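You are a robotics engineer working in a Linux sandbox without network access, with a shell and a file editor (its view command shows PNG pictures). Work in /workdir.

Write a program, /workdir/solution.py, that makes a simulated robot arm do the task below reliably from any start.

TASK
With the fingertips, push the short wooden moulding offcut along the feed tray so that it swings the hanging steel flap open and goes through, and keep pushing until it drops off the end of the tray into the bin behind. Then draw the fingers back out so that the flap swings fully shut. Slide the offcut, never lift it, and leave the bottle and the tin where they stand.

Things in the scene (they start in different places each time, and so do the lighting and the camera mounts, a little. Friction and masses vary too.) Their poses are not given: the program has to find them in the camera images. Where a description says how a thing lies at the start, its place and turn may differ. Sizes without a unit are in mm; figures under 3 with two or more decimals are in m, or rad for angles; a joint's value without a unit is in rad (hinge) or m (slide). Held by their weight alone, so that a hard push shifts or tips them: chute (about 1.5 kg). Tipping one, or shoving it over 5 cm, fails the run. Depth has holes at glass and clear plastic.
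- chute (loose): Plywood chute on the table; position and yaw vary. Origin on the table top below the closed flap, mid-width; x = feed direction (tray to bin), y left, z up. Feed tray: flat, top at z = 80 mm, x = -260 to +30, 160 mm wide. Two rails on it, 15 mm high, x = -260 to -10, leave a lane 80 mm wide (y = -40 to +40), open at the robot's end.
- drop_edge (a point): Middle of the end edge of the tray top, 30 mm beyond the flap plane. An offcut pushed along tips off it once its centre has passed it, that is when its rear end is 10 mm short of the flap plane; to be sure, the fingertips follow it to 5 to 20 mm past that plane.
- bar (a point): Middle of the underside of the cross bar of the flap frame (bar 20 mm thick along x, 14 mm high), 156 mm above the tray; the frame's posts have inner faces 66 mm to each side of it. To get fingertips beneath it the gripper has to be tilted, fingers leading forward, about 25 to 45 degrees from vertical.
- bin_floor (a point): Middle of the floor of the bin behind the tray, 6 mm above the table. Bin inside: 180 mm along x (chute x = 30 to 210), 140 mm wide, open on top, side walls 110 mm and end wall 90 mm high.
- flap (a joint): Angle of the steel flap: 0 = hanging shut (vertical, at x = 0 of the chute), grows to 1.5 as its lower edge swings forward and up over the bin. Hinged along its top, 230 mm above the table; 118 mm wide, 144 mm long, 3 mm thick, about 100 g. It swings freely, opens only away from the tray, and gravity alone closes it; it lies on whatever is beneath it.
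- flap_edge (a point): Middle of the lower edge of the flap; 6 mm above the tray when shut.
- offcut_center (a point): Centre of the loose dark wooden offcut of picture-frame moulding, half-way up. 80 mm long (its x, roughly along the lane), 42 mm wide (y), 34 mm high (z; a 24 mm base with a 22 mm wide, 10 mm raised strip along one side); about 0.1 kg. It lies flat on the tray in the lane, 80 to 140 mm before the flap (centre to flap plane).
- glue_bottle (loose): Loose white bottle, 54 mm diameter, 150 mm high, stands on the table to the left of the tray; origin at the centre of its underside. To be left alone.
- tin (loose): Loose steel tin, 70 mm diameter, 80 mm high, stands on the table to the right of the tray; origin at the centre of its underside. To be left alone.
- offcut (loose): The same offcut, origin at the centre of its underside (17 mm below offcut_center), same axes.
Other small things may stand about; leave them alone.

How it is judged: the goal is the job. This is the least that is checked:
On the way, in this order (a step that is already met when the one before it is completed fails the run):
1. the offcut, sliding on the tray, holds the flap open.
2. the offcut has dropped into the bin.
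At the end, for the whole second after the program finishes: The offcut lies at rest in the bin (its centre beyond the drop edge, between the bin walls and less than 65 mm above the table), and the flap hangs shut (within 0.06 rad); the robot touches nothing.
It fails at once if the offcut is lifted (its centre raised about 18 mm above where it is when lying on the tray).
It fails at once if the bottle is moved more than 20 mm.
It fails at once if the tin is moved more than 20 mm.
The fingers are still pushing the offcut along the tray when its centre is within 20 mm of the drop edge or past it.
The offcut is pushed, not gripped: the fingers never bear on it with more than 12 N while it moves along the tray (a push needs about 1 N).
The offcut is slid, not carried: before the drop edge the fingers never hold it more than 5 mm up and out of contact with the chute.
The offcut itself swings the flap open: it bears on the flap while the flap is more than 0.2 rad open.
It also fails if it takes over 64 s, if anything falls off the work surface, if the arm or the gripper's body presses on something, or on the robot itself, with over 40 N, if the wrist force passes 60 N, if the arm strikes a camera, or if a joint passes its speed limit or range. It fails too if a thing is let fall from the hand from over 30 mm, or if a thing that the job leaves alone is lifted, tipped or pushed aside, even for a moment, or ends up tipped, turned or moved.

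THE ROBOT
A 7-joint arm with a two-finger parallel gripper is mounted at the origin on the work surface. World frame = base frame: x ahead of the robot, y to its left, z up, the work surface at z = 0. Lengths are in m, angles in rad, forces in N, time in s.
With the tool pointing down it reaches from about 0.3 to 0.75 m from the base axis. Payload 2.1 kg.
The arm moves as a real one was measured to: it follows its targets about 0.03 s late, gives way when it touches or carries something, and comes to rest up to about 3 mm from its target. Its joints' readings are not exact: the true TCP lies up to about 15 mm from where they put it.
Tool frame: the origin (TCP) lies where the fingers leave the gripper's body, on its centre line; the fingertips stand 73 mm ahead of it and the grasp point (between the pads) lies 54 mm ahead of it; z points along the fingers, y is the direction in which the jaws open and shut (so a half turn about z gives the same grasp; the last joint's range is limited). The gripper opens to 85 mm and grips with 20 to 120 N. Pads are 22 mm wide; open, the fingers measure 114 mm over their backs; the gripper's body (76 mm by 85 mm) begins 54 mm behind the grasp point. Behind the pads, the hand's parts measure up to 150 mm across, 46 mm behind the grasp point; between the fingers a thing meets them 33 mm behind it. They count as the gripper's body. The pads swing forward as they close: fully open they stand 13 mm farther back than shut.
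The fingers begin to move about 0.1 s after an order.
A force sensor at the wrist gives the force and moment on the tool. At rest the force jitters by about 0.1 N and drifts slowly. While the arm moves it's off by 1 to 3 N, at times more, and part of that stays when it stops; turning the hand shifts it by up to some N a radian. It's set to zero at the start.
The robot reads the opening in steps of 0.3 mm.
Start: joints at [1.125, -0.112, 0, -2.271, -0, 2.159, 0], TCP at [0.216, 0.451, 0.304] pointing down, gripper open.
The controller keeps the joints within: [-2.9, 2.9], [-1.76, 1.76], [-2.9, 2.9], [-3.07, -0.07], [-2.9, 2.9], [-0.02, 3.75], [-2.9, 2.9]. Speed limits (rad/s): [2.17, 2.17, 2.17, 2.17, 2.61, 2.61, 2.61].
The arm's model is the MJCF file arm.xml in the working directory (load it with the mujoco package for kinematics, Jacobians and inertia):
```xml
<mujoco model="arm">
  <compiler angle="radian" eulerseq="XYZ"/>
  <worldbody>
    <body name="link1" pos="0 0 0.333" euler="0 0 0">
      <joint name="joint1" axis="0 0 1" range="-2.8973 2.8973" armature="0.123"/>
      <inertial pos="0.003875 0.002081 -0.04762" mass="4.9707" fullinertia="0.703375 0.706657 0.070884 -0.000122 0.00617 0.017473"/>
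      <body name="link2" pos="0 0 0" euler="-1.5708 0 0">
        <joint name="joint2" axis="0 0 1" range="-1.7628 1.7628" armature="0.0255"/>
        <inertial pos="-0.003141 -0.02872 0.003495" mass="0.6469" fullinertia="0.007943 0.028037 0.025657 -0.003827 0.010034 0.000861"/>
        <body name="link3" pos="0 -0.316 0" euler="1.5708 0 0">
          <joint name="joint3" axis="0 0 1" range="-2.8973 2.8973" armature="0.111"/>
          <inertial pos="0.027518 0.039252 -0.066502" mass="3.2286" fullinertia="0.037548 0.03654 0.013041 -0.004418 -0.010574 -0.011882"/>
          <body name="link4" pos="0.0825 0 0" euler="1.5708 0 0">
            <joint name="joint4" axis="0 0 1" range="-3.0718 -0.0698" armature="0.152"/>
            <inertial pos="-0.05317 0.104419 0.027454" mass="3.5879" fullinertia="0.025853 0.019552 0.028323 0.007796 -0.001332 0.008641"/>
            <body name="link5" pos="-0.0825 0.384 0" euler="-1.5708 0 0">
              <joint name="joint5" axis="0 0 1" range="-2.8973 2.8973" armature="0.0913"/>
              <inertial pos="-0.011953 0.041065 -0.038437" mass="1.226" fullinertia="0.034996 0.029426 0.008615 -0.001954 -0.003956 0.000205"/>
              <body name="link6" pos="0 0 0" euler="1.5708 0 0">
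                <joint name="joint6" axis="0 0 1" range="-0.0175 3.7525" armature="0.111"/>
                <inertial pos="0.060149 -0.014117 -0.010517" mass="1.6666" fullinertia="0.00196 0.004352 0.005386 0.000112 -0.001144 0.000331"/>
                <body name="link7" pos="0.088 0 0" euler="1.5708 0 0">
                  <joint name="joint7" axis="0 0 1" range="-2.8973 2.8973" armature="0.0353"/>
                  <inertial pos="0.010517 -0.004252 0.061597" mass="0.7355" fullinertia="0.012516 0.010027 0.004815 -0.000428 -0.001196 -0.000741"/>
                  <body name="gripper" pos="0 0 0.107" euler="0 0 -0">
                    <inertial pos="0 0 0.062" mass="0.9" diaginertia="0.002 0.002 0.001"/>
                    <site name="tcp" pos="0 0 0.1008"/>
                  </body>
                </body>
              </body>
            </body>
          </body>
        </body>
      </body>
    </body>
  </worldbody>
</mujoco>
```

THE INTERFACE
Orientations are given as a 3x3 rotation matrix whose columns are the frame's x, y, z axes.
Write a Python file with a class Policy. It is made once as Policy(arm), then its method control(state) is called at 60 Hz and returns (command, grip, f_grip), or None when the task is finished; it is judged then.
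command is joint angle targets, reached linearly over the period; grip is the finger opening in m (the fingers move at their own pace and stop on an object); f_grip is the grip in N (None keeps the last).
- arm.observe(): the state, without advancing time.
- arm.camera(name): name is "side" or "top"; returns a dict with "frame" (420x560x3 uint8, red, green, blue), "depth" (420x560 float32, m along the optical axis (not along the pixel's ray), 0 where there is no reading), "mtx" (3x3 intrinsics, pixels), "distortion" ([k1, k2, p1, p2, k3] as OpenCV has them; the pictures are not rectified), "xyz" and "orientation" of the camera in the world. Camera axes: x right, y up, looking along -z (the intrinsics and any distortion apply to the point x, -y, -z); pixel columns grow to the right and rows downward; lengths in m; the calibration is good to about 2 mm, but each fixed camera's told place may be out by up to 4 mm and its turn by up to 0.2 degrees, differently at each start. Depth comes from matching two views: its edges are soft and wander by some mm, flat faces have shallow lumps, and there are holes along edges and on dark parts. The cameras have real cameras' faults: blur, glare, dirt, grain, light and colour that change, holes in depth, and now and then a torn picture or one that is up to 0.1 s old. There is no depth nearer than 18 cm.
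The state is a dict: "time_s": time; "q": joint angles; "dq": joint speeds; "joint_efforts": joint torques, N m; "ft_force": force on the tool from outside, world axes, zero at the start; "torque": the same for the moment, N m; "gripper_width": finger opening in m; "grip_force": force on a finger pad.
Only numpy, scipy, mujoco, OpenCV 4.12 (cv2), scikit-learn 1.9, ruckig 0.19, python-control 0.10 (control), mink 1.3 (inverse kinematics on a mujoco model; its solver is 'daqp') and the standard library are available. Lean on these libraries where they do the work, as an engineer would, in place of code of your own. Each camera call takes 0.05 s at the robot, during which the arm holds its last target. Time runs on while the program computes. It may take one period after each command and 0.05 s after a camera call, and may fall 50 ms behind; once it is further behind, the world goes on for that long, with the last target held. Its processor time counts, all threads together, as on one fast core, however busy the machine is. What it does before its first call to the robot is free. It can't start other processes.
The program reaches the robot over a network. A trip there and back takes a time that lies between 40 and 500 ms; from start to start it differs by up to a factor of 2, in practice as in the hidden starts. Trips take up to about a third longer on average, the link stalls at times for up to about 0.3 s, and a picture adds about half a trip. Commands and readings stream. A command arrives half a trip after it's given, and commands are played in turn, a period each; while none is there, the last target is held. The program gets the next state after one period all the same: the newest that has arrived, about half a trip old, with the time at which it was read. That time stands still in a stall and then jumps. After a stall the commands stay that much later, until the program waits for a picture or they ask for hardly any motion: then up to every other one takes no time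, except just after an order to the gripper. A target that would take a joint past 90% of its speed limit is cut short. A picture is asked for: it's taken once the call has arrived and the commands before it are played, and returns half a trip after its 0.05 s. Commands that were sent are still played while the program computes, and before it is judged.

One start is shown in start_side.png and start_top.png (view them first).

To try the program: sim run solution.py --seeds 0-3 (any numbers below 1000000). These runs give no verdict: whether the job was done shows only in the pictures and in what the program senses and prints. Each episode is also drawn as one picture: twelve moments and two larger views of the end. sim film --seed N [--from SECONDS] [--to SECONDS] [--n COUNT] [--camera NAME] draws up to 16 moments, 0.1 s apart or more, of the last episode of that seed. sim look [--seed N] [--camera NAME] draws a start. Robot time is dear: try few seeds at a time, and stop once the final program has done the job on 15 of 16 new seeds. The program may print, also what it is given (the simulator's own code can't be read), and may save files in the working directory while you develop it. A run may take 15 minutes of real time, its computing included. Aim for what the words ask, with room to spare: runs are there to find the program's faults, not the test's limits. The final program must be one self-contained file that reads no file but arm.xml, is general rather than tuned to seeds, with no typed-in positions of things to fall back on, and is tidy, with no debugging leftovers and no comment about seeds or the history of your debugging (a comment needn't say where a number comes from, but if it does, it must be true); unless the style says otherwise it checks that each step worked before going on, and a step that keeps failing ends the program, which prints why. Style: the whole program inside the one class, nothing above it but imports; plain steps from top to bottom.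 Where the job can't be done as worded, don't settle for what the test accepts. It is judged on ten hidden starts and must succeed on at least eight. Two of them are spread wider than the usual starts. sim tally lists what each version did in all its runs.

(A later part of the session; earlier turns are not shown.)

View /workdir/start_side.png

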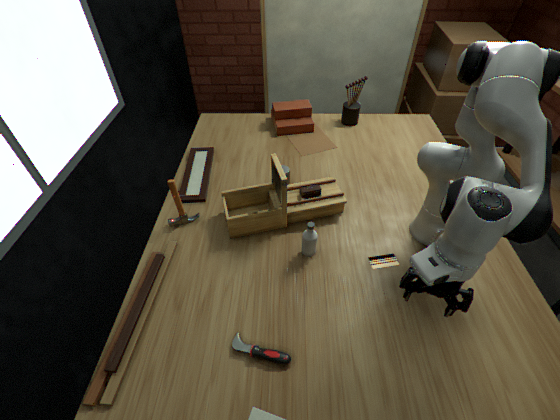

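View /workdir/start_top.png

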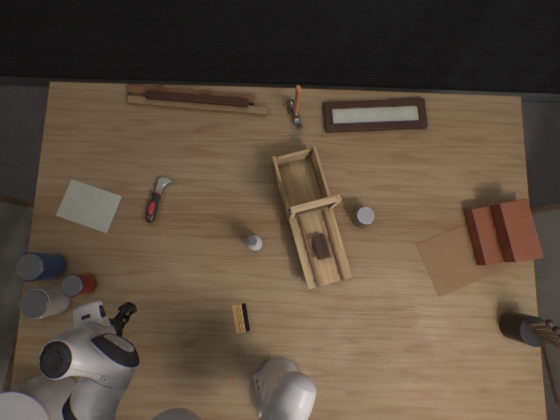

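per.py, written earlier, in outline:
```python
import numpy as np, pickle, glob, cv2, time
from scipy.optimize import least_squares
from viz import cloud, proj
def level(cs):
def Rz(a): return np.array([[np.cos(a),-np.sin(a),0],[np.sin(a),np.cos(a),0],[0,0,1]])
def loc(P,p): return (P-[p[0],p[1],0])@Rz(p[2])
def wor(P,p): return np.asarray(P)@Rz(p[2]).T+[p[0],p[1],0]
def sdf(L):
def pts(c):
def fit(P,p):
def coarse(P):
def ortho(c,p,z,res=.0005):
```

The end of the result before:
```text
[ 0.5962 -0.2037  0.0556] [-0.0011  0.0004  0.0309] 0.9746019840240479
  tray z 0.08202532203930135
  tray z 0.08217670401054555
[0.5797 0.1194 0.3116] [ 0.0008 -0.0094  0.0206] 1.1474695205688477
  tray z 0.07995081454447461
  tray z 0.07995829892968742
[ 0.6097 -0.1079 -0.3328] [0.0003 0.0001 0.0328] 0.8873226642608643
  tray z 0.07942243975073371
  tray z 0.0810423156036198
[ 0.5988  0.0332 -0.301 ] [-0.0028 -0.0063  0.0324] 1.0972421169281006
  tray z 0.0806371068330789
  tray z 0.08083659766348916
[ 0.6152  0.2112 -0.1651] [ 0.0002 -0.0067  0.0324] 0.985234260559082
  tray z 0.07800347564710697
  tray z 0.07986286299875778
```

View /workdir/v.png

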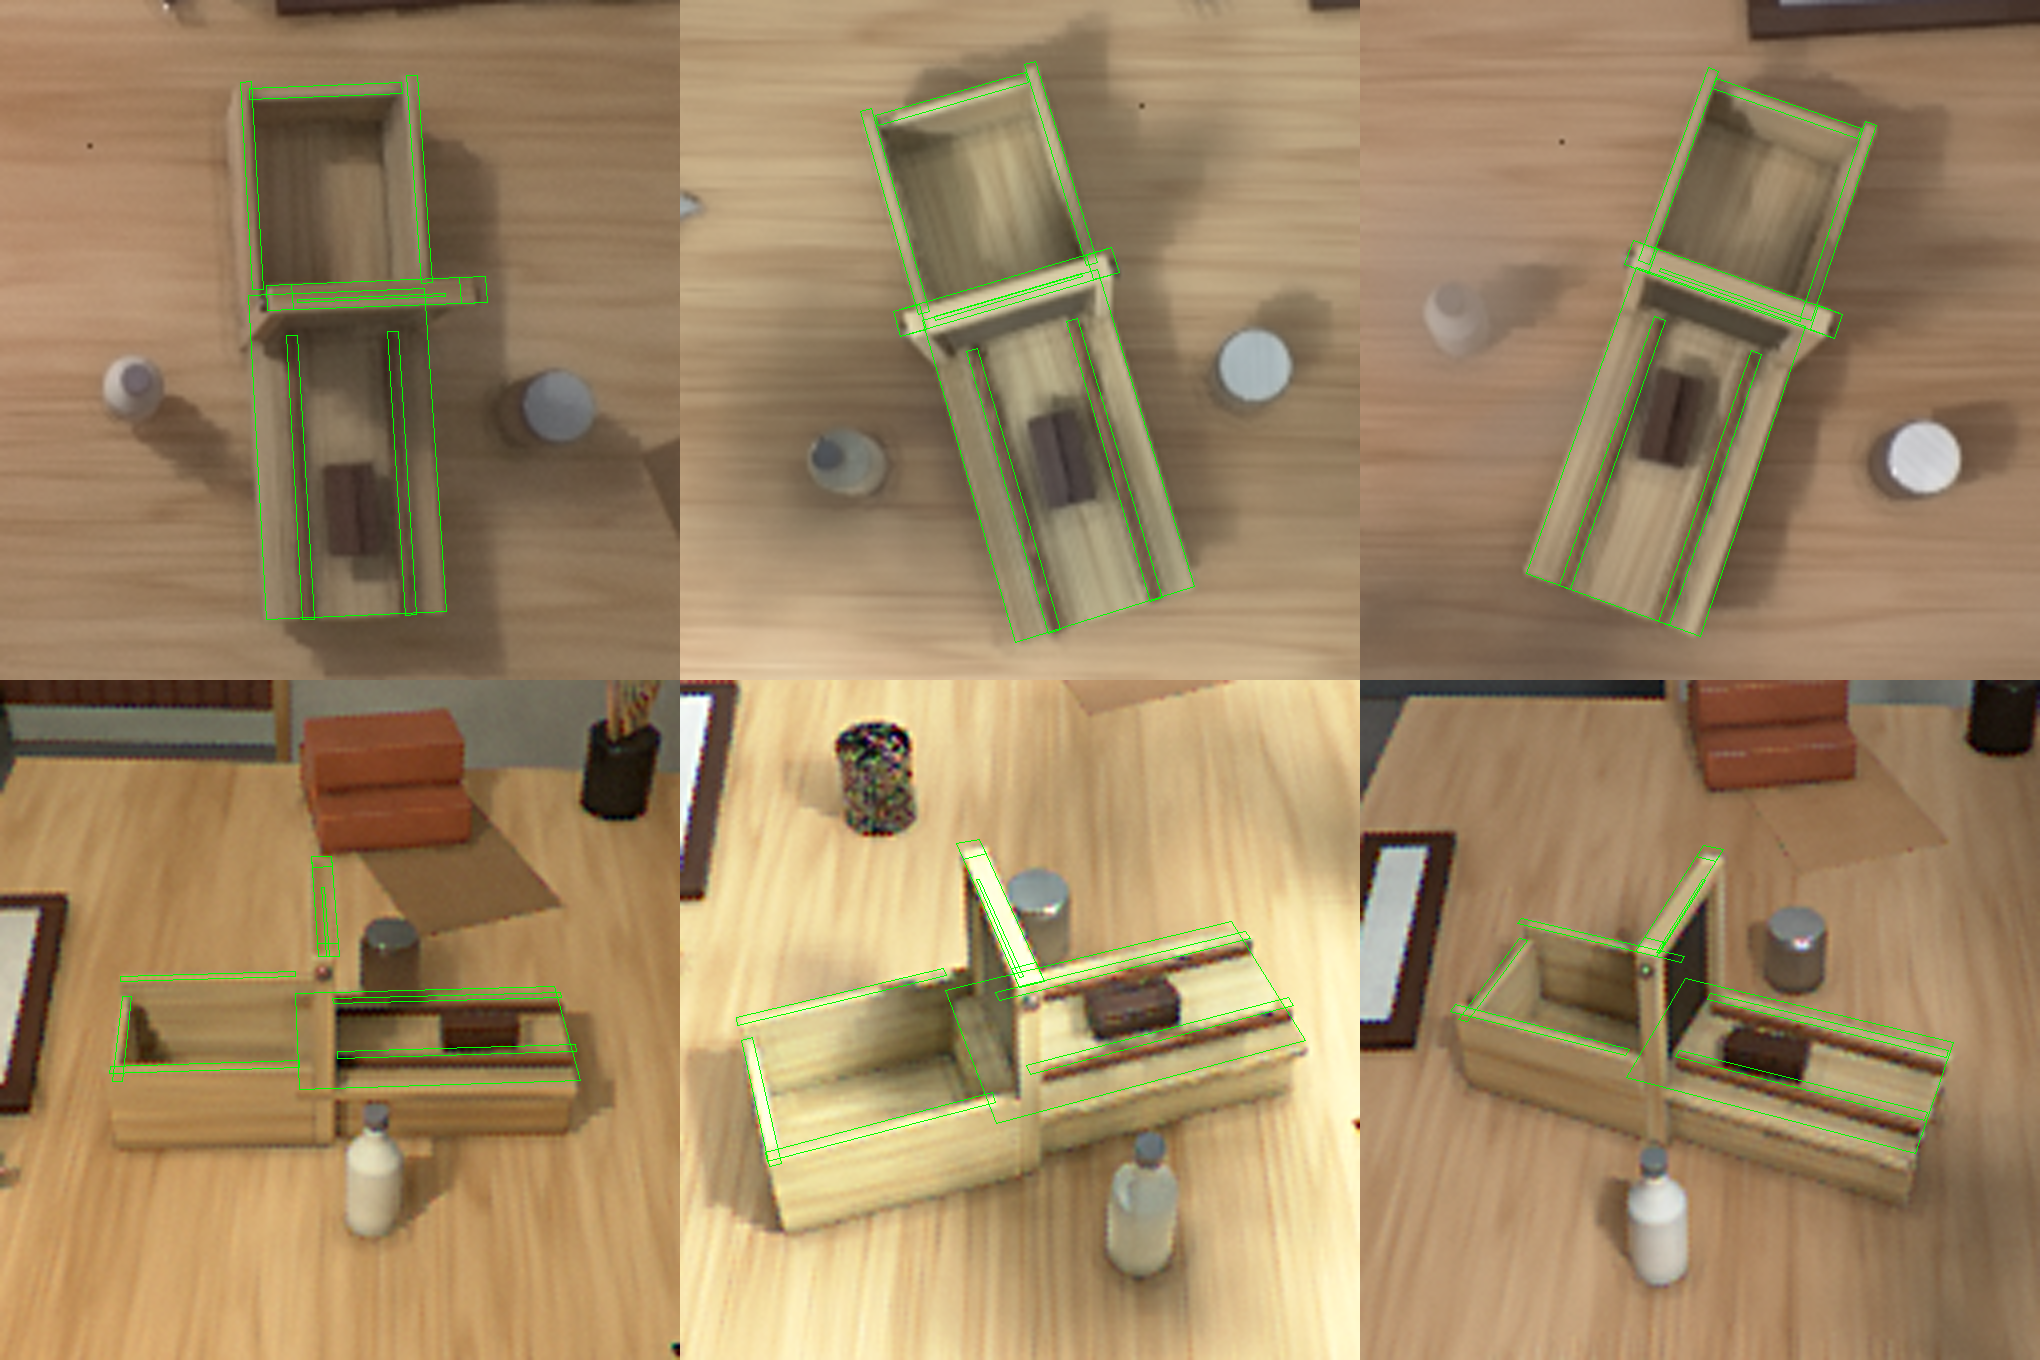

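```bash
cd /workdir; cat > t1.py <<'E'
from per import *
ims=[]
for f in sorted(glob.glob('data/c*.pkl')):
    o=pickle.load(open(f,'rb'))
    T,S=level(o['top']),level(o['side'])
    p=fit(pts(T),coarse(pts(T)))
    L=loc(S['P'][S['ok']],p)
    for xr in((-.23,-.05),(.05,.2)):
        m=(L[:,0]>xr[0])&(L[:,0]<xr[1])&(L[:,1]>.03)&(L[:,1]<.1)
        print(xr,[round(np.median(L[m&(abs(L[:,2]-z)<.005),1])*1000) for z in (.02,.03,.04,.05,.06,.07)])
    ims.append(np.hstack([ortho(T,p,.095,.0006),ortho(S,p,.095,.0006)]))
cv2.imwrite('v.png',np.vstack(ims))
E
python t1.py
cat > ik.py <<'E'
import mujoco, numpy as np
from scipy.optimize import least_squares
from scipy.spatial.transform import Rotation as Ro
from per import wor,Rz
m=mujoco.MjModel.from_xml_path('arm.xml'); d=mujoco.MjData(m)
def fk(q):
    d.qpos[:]=q; mujoco.mj_kinematics(m,d); R=d.site_xmat[0].reshape(3,3).copy(); return d.site_xpos[0]+R[:,2]*.073,R
def ori(yaw,t): return Rz(yaw)@Ro.from_euler('y',-t).as_matrix()@np.diag([1,-1,-1])
if __name__=='__main__':
  print(fk([1.125, -0.112, 0, -2.271, -0, 2.159, 0]))
  for p in ([.596,-.204,.056],[.58,.119,.31],[.6,.033,-.3],[.615,.21,-.165],[.55,0,.5],[.55,0,0]):
    for x,z,t in((-.21,.09,20),(-.21,.09,30),(-.21,.09,40),(-.1,.16,45),(-.1,.16,60),(.01,.09,42)):
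        P=wor([x,0,z],p); R=ori(p[2],np.radians(t)); q0=np.array([np.arctan2(P[1],P[0]),0,0,-2.5,0,3,0])
        r=least_squares(lambda q:np.r_[fk(q)[0]-P,.3*Ro.from_matrix(fk(q)[1]@R.T).as_rotvec(),.003*(q-q0)],q0,bounds=m.jnt_range.T)
        fk(r.x);print(p,x,t,r.x.round(2),np.abs(r.fun[:6]).max().round(4),d.body('link6').xpos.round(3))
E
python ik.py
```

View /workdir/v.png

```text
(-0.23, -0.05) [71, 72, 74, 75, 78, 79]
(0.05, 0.2) [85, 85, 86, 86, 85, 85]
(-0.23, -0.05) [62, 61, 62, 65, 67, 69]
(0.05, 0.2) [76, 75, 74, 74, 74, 74]
(-0.23, -0.05) [71, 71, 71, 73, 75, 78]
(0.05, 0.2) [85, 85, 84, 83, 83, 84]
(-0.23, -0.05) [61, 61, 62, 65, 68, 71]
(0.05, 0.2) [79, 79, 78, 78, 78, 77]
(-0.23, -0.05) [61, 61, 63, 66, 69, 71]
(0.05, 0.2) [79, 79, 79, 79, 78, 78]
(array([0.21554404, 0.45105085, 0.23100665]), array([[ 4.31175776e-01,  9.02267948e-01, -6.58690040e-06],
       [ 9.02267948e-01, -4.31175776e-01,  3.14774771e-06],
       [-1.84923013e-14, -7.30038167e-06, -1.00000000e+00]]))
[0.596, -0.204, 0.056] -0.21 20 [-0.31 -0.09 -0.17 -2.77  0.81  2.92 -1.31] 0.0003 [ 0.265 -0.137  0.346]
[0.596, -0.204, 0.056] -0.21 30 [-0.45 -0.08 -0.03 -2.74  1.51  2.89 -1.98] 0.0003 [ 0.272 -0.142  0.351]
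[0.596, -0.204, 0.056] -0.21 40 [ 0.83 -0.57 -1.74 -2.97 -0.17  3.44 -0.93] 0.0002 [ 0.162 -0.158  0.272]
[0.596, -0.204, 0.056] -0.1 45 [-0.76  0.19 -0.07 -2.55 -1.32  3.75  0.57] 0.0001 [ 0.248 -0.271  0.306]
[0.596, -0.204, 0.056] -0.1 60 [-1.91  0.68  1.09 -2.78 -0.6   3.75 -0.56] 0.0002 [ 0.214 -0.179  0.236]
[0.596, -0.204, 0.056] 0.01 42 [-1.09  0.54  0.55 -2.36 -0.67  3.47 -0.04] 0.0001 [ 0.353 -0.214  0.24 ]
[0.58, 0.119, 0.31] -0.21 20 [ 0.39 -0.26 -0.31 -3.05 -0.01  3.14 -0.22] 0.0001 [0.206 0.02  0.325]
[0.58, 0.119, 0.31] -0.21 30 [-0.53 -0.31  0.93 -2.89  2.03  2.94 -1.86] 0.0005 [0.241 0.099 0.346]
[0.58, 0.119, 0.31] -0.21 40 [ 1.52 -0.65 -1.36 -3.07  0.8   3.75 -1.16] 0.0243 [0.19  0.06  0.309]
[0.58, 0.119, 0.31] -0.1 45 [ 0.11 -0.03 -0.11 -2.94 -0.42  3.71  0.13] 0.0001 [ 0.24  -0.001  0.297]
[0.58, 0.119, 0.31] -0.1 60 [ 1.47 -0.5  -1.49 -2.99 -0.    3.75 -0.59] 0.0405 [0.225 0.017 0.297]
[0.58, 0.119, 0.31] 0.01 42 [ 0.05  0.37  0.07 -2.56 -0.23  3.66  0.03] 0.0 [0.349 0.042 0.24 ]
[0.6, 0.033, -0.3] -0.21 20 [-0.49 -0.25  0.82 -2.93 -0.21  3.04  0.84] 0.0002 [0.236 0.077 0.334]
[0.6, 0.033, -0.3] -0.21 30 [ 0.16 -0.16  0.02 -2.83 -1.58  2.91  2.01] 0.0004 [0.273 0.051 0.352]
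[0.6, 0.033, -0.3] -0.21 40 [-0.97 -0.55  1.67 -3.07  0.2   3.49  0.91] 0.0003 [0.167 0.094 0.271]
[0.6, 0.033, -0.3] -0.1 45 [ 0.57  0.12 -0.   -2.69  1.22  3.75 -0.46] 0.0002 [0.273 0.175 0.303]
[0.6, 0.033, -0.3] -0.1 60 [-1.31 -0.86  1.83 -2.92  0.2   3.75  0.99] 0.0003 [0.227 0.071 0.259]
[0.6, 0.033, -0.3] 0.01 42 [ 0.63  0.45 -0.32 -2.44  0.76  3.58 -0.12] 0.0001 [0.371 0.115 0.24 ]
[0.615, 0.21, -0.165] -0.21 20 [ 0.55  0.    0.   -2.64 -0.79  2.82  1.45] 0.0002 [0.289 0.176 0.35 ]
[0.615, 0.21, -0.165] -0.21 30 [ 0.56  0.    0.01 -2.64 -1.32  2.79  1.96] 0.0003 [0.285 0.183 0.35 ]
[0.615, 0.21, -0.165] -0.21 40 [ 1.2   0.35 -0.13 -2.53  1.58  3.75 -0.42] 0.0002 [0.175 0.319 0.253]
[0.615, 0.21, -0.165] -0.1 45 [ 0.98  0.31 -0.13 -2.33  1.62  3.75 -0.76] 0.0002 [0.286 0.326 0.313]
[0.615, 0.21, -0.165] -0.1 60 [ 1.68  0.6  -0.78 -2.53  1.18  3.75  0.02] 0.0001 [0.233 0.271 0.224]
[0.615, 0.21, -0.165] 0.01 42 [ 1.31  0.68 -0.81 -2.3   0.52  3.32  0.38] 0.0001 [0.374 0.217 0.244]
[0.55, 0, 0.5] -0.21 20 [ 0.37 -0.36 -0.84 -2.98  0.1   2.94 -1.06] 0.0001 [ 0.209 -0.099  0.339]
[0.55, 0, 0.5] -0.21 30 [ 0.58 -0.52 -1.28 -3.04 -0.16  3.08 -1.05] 0.0002 [ 0.173 -0.119  0.311]
[0.55, 0, 0.5] -0.21 40 [-0.26 -0.23 -0.21 -2.92  1.56  2.63 -2.41] 0.0003 [ 0.223 -0.112  0.348]
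[0.55, 0, 0.5] -0.1 45 [ 0.92 -0.67 -1.44 -2.94 -0.26  3.24 -0.87] 0.0001 [ 0.22  -0.103  0.319]
[0.55, 0, 0.5] -0.1 60 [ 1.01 -0.96 -1.79 -2.98 -0.43  3.43 -1.07] 0.0002 [ 0.193 -0.107  0.264]
[0.55, 0, 0.5] 0.01 42 [-0.46  0.4   0.08 -2.47 -1.18  3.71  0.36] 0.0001 [ 0.355 -0.141  0.243]
[0.55, 0, 0] -0.21 20 [ 0.38 -0.42 -0.75 -3.07 -1.26  2.98  0.85] 0.0006 [ 0.19  -0.066  0.334]
[0.55, 0, 0] -0.21 30 [ 0.66 -0.6  -1.18 -3.05 -2.04  2.84  1.41] 0.0004 [ 0.188 -0.087  0.327]
[0.55, 0, 0] -0.21 40 [-1.33 -0.52  1.01 -3.07 -1.22  3.75  1.06] 0.047 [ 0.186 -0.077  0.33 ]
[0.55, 0, 0] -0.1 45 [-1.01 -0.25  0.89 -3.07 -0.41  3.75  0.38] 0.0017 [ 0.196 -0.033  0.303]
[0.55, 0, 0] -0.1 60 [ 0.   -0.18 -0.   -3.07  0.    3.75 -0.  ] 0.0563 [0.199 0.    0.307]
[0.55, 0, 0] 0.01 42 [ 0.    0.31 -0.   -2.7   0.    3.74 -0.  ] 0.0001 [0.307 0.    0.24 ]
```

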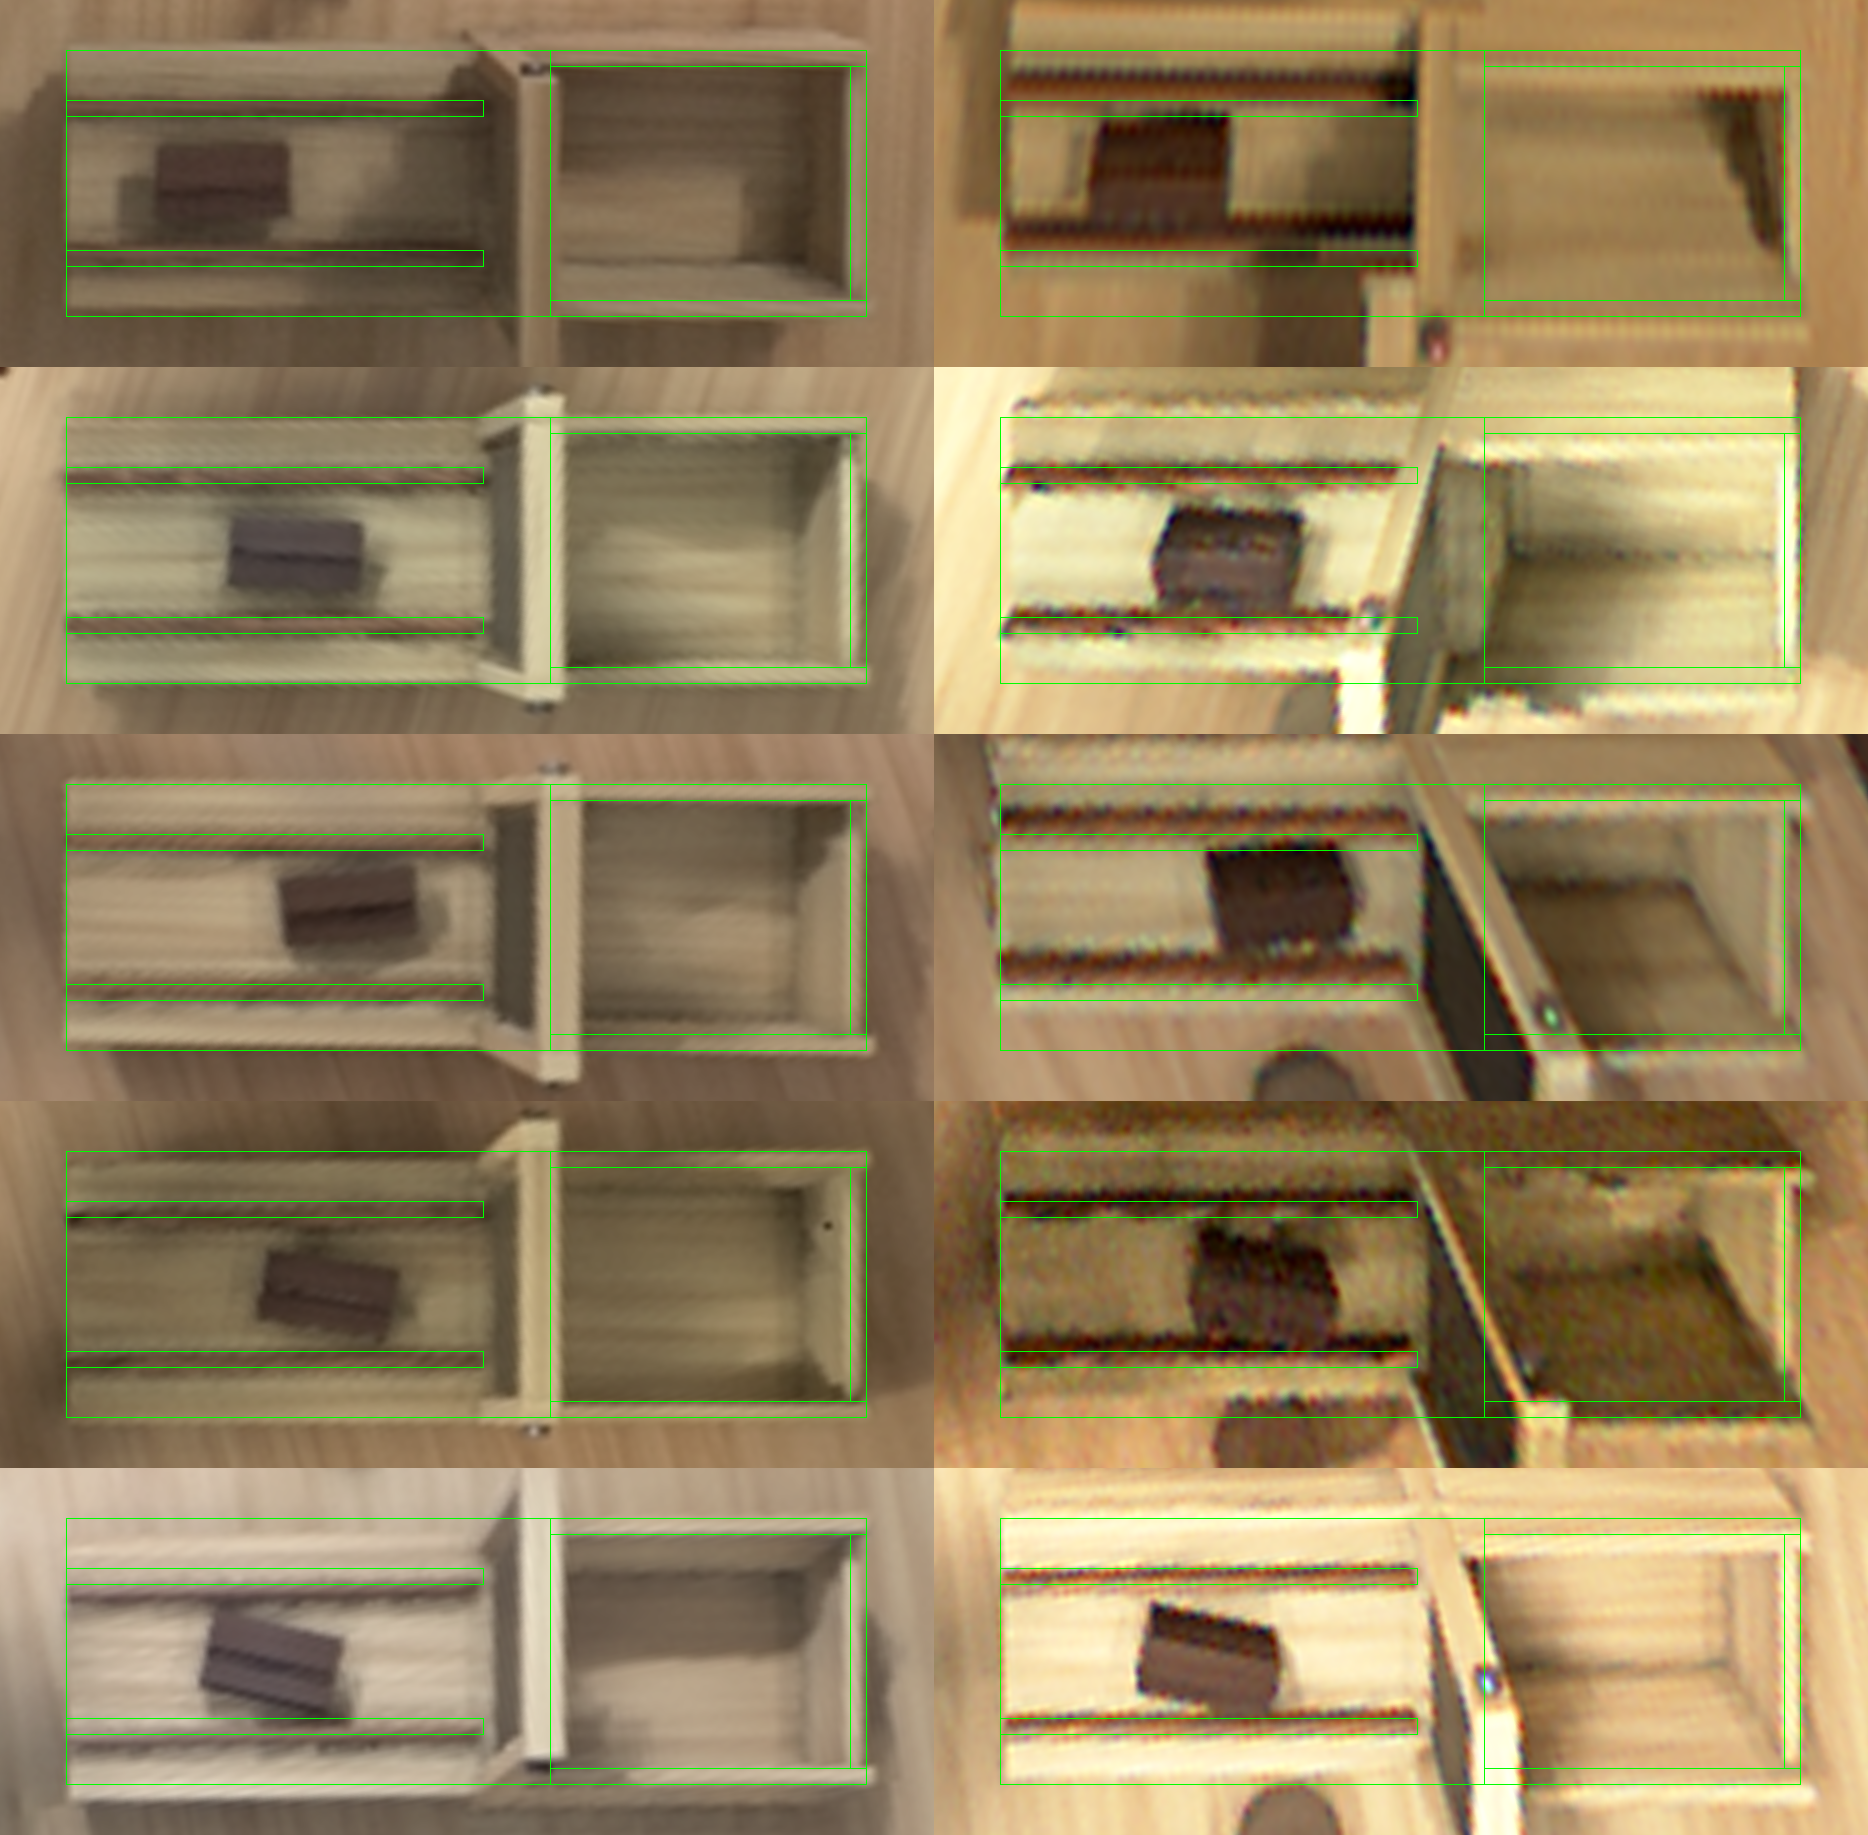

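```bash
cd /workdir; cat > ik2.py <<'E'
from ik import *
import time
lo,hi=m.jnt_range.T
def solve(p,pt,tilt,seed):
    C=Rz(p[2])
    def res(q):
        P,R=fk(q); L=(P-[p[0],p[1],0])@C; R=C.T@R
        return np.r_[1000*(L-pt), 60*R[0,1], 25*R[2,1], 15*(np.arctan2(R[0,2],-R[2,2])-tilt), 2*q[2],3*q[4], 40*np.maximum(0,np.maximum(lo+.2-q,q-hi+.2))]
    return least_squares(res,seed,method='lm').x
for p in ([.596,-.204,.056],[.58,.119,.31],[.6,.033,-.3],[.615,.21,-.165],[.55,0,.5],[.55,0,0],[.57,-.25,.4],[.68,.25,-.4]):
    q=np.array([np.arctan2(p[1],p[0]),0,0,-2.5,0,2.8,0]);print(p);t0=time.time()
    for x,z,t in [(-.15,.28,25),(-.07,.16,40),(-.21,.16,15)]+[(x,.09,np.interp(x,[-.21,-.03],[15,36])) for x in np.linspace(-.21,.01,7)]:
        q=solve(p,[x,0,z],np.radians(t),q); R=Rz(p[2]).T@fk(q)[1]
        print('  %.3f %.2f'%(x,z),q.round(2),'tilt %.0f/%.0f roll %.1f yaw %.1f'%(np.degrees(np.arctan2(R[0,2],-R[2,2])),t,np.degrees(R[2,1]),np.degrees(R[0,1])), np.hypot(*d.body('link6').xpos[:2]).round(3))
    print(time.time()-t0)
E
python ik2.py
```

```text
[0.596, -0.204, 0.056]
  -0.150 0.28 [-0.22 -0.43 -0.3  -2.58  0.17  2.53 -0.69] tilt 25/25 roll 0.2 yaw -0.0 0.312
  -0.070 0.16 [ 1.17 -0.42 -1.64 -2.65  0.14  3.26 -0.8 ] tilt 39/40 roll -0.1 yaw 0.0 0.337
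  -0.210 0.16 [-0.34 -0.29 -0.22 -2.74  0.17  2.65 -0.76] tilt 14/15 roll 0.2 yaw -0.0 0.299
  -0.210 0.09 [-0.34 -0.08 -0.18 -2.74  0.34  2.84 -0.89] tilt 13/15 roll 0.5 yaw -0.0 0.307
  -0.173 0.09 [-0.43 -0.01 -0.02 -2.67  0.48  2.88 -0.97] tilt 15/19 roll 0.6 yaw -0.0 0.33
  -0.137 0.09 [-0.65  0.06  0.24 -2.6   0.57  2.92 -1.01] tilt 18/24 roll 0.7 yaw -0.0 0.352
  -0.100 0.09 [-1.58  0.3   1.07 -2.62 -0.03  3.16 -0.61] tilt 27/28 roll 0.6 yaw -0.1 0.345
  -0.063 0.09 [-1.42  0.38  0.94 -2.56 -0.07  3.25 -0.58] tilt 32/32 roll 0.6 yaw -0.1 0.363
  -0.027 0.09 [-1.3   0.46  0.84 -2.48 -0.1   3.32 -0.56] tilt 35/36 roll 0.5 yaw -0.1 0.383
  0.010 0.09 [-1.14  0.49  0.73 -2.37 -0.06  3.28 -0.55] tilt 35/36 roll 0.5 yaw -0.1 0.416
0.04799675941467285
[0.58, 0.119, 0.31]
  -0.150 0.28 [ 0.22 -0.64 -0.09 -2.78  0.03  2.57 -0.19] tilt 25/25 roll 0.1 yaw -0.0 0.246
  -0.070 0.16 [ 0.11 -0.02 -0.06 -2.84 -0.38  3.55  0.14] tilt 41/40 roll 1.5 yaw -0.2 0.277
  -0.210 0.16 [-0.64 -0.36  0.35 -2.88 -1.82  3.56  1.35] tilt 32/15 roll 1.0 yaw -0.1 0.258
  -0.210 0.09 [-0.32 -0.12  0.08 -2.9  -1.51  3.36  0.99] tilt 24/15 roll 0.5 yaw -0.0 0.257
  -0.173 0.09 [ 0.29 -0.15 -0.13 -2.88  0.13  3.   -0.28] tilt 15/19 roll 0.1 yaw -0.0 0.262
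  -0.137 0.09 [ 0.46 -0.06 -0.27 -2.85  0.13  3.17 -0.26] tilt 21/24 roll 2.0 yaw -0.1 0.272
  -0.100 0.09 [-0.15  0.07  0.25 -2.81 -0.24  3.39  0.03] tilt 29/28 roll 1.8 yaw -0.2 0.282
  -0.063 0.09 [-0.16  0.17  0.28 -2.73 -0.17  3.46 -0.03] tilt 32/32 roll 0.9 yaw -0.1 0.306
  -0.027 0.09 [-0.11  0.26  0.24 -2.65 -0.13  3.52 -0.06] tilt 36/36 roll 0.5 yaw -0.1 0.33
  0.010 0.09 [-0.08  0.32  0.24 -2.53 -0.09  3.47 -0.09] tilt 36/36 roll 0.4 yaw -0.0 0.367
0.057244062423706055
[0.6, 0.033, -0.3]
  -0.150 0.28 [-0.02 -0.55  0.27 -2.68 -0.13  2.52  0.63] tilt 25/25 roll -0.2 yaw 0.0 0.279
  -0.070 0.16 [-1.25 -0.38  1.46 -2.75 -0.13  3.28  0.75] tilt 38/40 roll -0.1 yaw 0.0 0.307
  -0.210 0.16 [ 0.09 -0.4   0.22 -2.84 -0.12  2.66  0.69] tilt 15/15 roll -0.2 yaw 0.0 0.265
  -0.210 0.09 [-0.07 -0.18  0.33 -2.86 -0.24  2.89  0.79] tilt 13/15 roll -0.5 yaw 0.0 0.27
  -0.173 0.09 [-0.13 -0.09  0.31 -2.78 -0.42  2.93  0.89] tilt 16/19 roll -0.8 yaw 0.0 0.294
  -0.137 0.09 [ 0.08 -0.01  0.04 -2.69 -0.59  2.94  0.99] tilt 18/24 roll -0.8 yaw 0.0 0.323
  -0.100 0.09 [ 0.42  0.07 -0.33 -2.61 -0.65  2.98  1.02] tilt 20/28 roll -0.9 yaw 0.1 0.348
  -0.063 0.09 [ 1.25  0.34 -1.01 -2.66  0.14  3.32  0.49] tilt 32/32 roll -0.7 yaw 0.1 0.33
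  -0.027 0.09 [ 1.07  0.41 -0.86 -2.59  0.16  3.39  0.47] tilt 36/36 roll -0.6 yaw 0.1 0.351
  0.010 0.09 [ 0.9   0.44 -0.75 -2.48  0.11  3.35  0.47] tilt 36/36 roll -0.6 yaw 0.1 0.385
0.040969133377075195
[0.615, 0.21, -0.165]
  -0.150 0.28 [ 0.22 -0.32  0.32 -2.46 -0.27  2.47  0.9 ] tilt 24/25 roll -0.3 yaw 0.0 0.35
  -0.070 0.16 [ 0.66  0.08 -0.26 -2.39 -1.01  2.81  1.49] tilt 33/40 roll 0.3 yaw -0.0 0.41
  -0.210 0.16 [ 0.4  -0.17  0.19 -2.61 -0.26  2.6   0.97] tilt 14/15 roll -0.2 yaw 0.0 0.34
  -0.210 0.09 [ 0.58  0.01 -0.02 -2.62 -0.39  2.77  1.08] tilt 13/15 roll -0.3 yaw 0.0 0.347
  -0.173 0.09 [ 0.69  0.07 -0.18 -2.56 -0.49  2.81  1.12] tilt 16/19 roll -0.3 yaw 0.0 0.365
  -0.137 0.09 [ 0.94  0.14 -0.47 -2.5  -0.51  2.87  1.12] tilt 19/24 roll -0.3 yaw 0.0 0.382
  -0.100 0.09 [ 1.52  0.36 -1.01 -2.51 -0.06  3.06  0.82] tilt 27/28 roll -0.4 yaw 0.0 0.38
  -0.063 0.09 [ 1.44  0.46 -0.95 -2.45  0.    3.14  0.78] tilt 31/32 roll -0.4 yaw 0.0 0.395
  -0.027 0.09 [ 1.35  0.54 -0.9  -2.39  0.03  3.21  0.76] tilt 35/36 roll -0.3 yaw 0.0 0.413
  0.010 0.09 [ 1.19  0.56 -0.8  -2.28  0.01  3.18  0.74] tilt 35/36 roll -0.3 yaw 0.0 0.443
0.03357219696044922
[0.55, 0, 0.5]
  -0.150 0.28 [ 0.02 -0.66 -0.32 -2.73  0.14  2.41 -0.86] tilt 25/25 roll 0.1 yaw -0.0 0.255
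  -0.070 0.16 [ 1.   -0.51 -1.27 -2.84  0.15  3.16 -0.99] tilt 38/40 roll 0.2 yaw -0.0 0.276
  -0.210 0.16 [-0.15 -0.48 -0.22 -2.88  0.14  2.56 -0.97] tilt 14/15 roll -0.3 yaw 0.0 0.25
  -0.210 0.09 [-0.1  -0.24 -0.22 -2.88  0.28  2.76 -1.08] tilt 11/15 roll -1.1 yaw 0.0 0.261
  -0.173 0.09 [ 0.3  -0.21 -0.56 -2.87  0.34  2.89 -1.09] tilt 16/19 roll 0.3 yaw -0.0 0.265
  -0.137 0.09 [ 0.85 -0.23 -1.09 -2.84  0.27  3.   -1.03] tilt 21/24 roll 0.6 yaw -0.0 0.276
  -0.100 0.09 [ 1.26 -0.33 -1.52 -2.81  0.15  3.13 -0.96] tilt 27/28 roll 0.2 yaw -0.0 0.285
  -0.063 0.09 [ 1.51 -0.42 -1.73 -2.77  0.16  3.24 -0.98] tilt 32/32 roll -0.1 yaw 0.0 0.299
  -0.027 0.09 [ 1.69 -0.52 -1.86 -2.71  0.2   3.33 -1.03] tilt 36/36 roll -0.3 yaw 0.0 0.316
  0.010 0.09 [ 1.86 -0.53 -1.97 -2.62  0.21  3.34 -1.  ] tilt 37/36 roll -0.4 yaw 0.1 0.343
0.03720545768737793
[0.55, 0, 0]
  -0.150 0.28 [-0.   -0.81  0.   -2.87 -0.    2.48 -0.  ] tilt 24/25 roll -0.0 yaw 0.0 0.206
  -0.070 0.16 [-0.   -0.22  0.   -2.9   0.    3.25 -0.  ] tilt 32/40 roll -0.0 yaw 0.0 0.256
  -0.210 0.16 [ 0.   -0.56 -0.   -2.9  -0.    2.41  0.  ] tilt 4/15 roll -0.0 yaw 0.0 0.235
  -0.210 0.09 [ 0.   -0.3  -0.   -2.91 -0.    2.62  0.  ] tilt 0/15 roll -0.0 yaw 0.0 0.25
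  -0.173 0.09 [ 0.   -0.25 -0.   -2.91 -0.    2.79  0.  ] tilt 7/19 roll -0.0 yaw 0.0 0.254
  -0.137 0.09 [ 0.   -0.17 -0.   -2.9  -0.    2.99  0.  ] tilt 15/24 roll -0.0 yaw 0.0 0.257
  -0.100 0.09 [-0.   -0.06 -0.   -2.89 -0.    3.23 -0.  ] tilt 23/28 roll -0.0 yaw 0.0 0.26
  -0.063 0.09 [ 0.    0.08 -0.   -2.87  0.    3.51 -0.  ] tilt 32/32 roll -0.0 yaw 0.0 0.263
  -0.027 0.09 [ 0.    0.17 -0.   -2.78  0.    3.55 -0.  ] tilt 35/36 roll -0.0 yaw 0.0 0.291
  0.010 0.09 [ 0.    0.24 -0.   -2.67  0.    3.54 -0.  ] tilt 36/36 roll -0.0 yaw 0.0 0.324
0.02213001251220703
[0.57, -0.25, 0.4]
  -0.150 0.28 [-0.53 -0.19 -0.23 -2.3   0.43  2.24 -1.41] tilt 24/25 roll 0.1 yaw -0.0 0.395
  -0.070 0.16 [-0.9   0.1   0.26 -2.33  0.99  2.51 -1.85] tilt 36/40 roll -0.7 yaw 0.1 0.427
  -0.210 0.16 [-0.74 -0.05 -0.06 -2.43  0.35  2.44 -1.46] tilt 14/15 roll 0.0 yaw -0.0 0.391
  -0.210 0.09 [-0.95  0.11  0.17 -2.46  0.39  2.61 -1.52] tilt 13/15 roll -0.1 yaw 0.0 0.394
  -0.173 0.09 [-1.01  0.14  0.28 -2.43  0.49  2.64 -1.55] tilt 17/19 roll -0.2 yaw 0.0 0.403
  -0.137 0.09 [-1.13  0.19  0.46 -2.4   0.55  2.67 -1.57] tilt 21/24 roll -0.3 yaw 0.0 0.413
  -0.100 0.09 [-1.73  0.42  1.06 -2.41  0.17  2.82 -1.31] tilt 26/28 roll -0.1 yaw 0.0 0.41
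  -0.063 0.09 [-1.72  0.54  1.08 -2.38  0.09  2.89 -1.25] tilt 31/32 roll -0.0 yaw 0.0 0.417
  -0.027 0.09 [-1.67  0.64  1.08 -2.34  0.05  2.95 -1.22] tilt 35/36 roll 0.0 yaw -0.0 0.427
  0.010 0.09 [-1.52  0.64  1.   -2.28  0.06  2.96 -1.17] tilt 35/36 roll 0.1 yaw -0.0 0.446
0.03719830513000488
[0.68, 0.25, -0.4]
  -0.150 0.28 [ 0.71  0.06 -0.08 -2.02 -0.45  2.25  1.29] tilt 24/25 roll -0.1 yaw 0.0 0.477
  -0.070 0.16 [ 1.57  0.62 -1.08 -2.13 -0.15  2.8   1.21] tilt 39/40 roll 0.0 yaw -0.0 0.487
  -0.210 0.16 [ 0.82  0.17 -0.16 -2.16 -0.29  2.43  1.27] tilt 14/15 roll -0.0 yaw 0.0 0.469
  -0.210 0.09 [ 0.96  0.31 -0.3  -2.2  -0.24  2.6   1.26] tilt 14/15 roll -0.0 yaw 0.0 0.469
  -0.173 0.09 [ 1.04  0.36 -0.43 -2.16 -0.26  2.64  1.26] tilt 18/19 roll -0.0 yaw 0.0 0.478
  -0.137 0.09 [ 1.13  0.43 -0.56 -2.13 -0.24  2.69  1.24] tilt 22/24 roll -0.0 yaw 0.0 0.487
  -0.100 0.09 [ 1.2   0.52 -0.68 -2.1  -0.2   2.75  1.21] tilt 27/28 roll -0.0 yaw 0.0 0.496
  -0.063 0.09 [ 1.23  0.61 -0.76 -2.05 -0.16  2.82  1.18] tilt 31/32 roll -0.1 yaw 0.0 0.506
  -0.027 0.09 [ 1.23  0.7  -0.8  -2.   -0.13  2.87  1.16] tilt 35/36 roll -0.1 yaw 0.0 0.519
  0.010 0.09 [ 1.1   0.73 -0.74 -1.91 -0.13  2.85  1.11] tilt 35/36 roll -0.1 yaw 0.0 0.541
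0.03402829170227051
```

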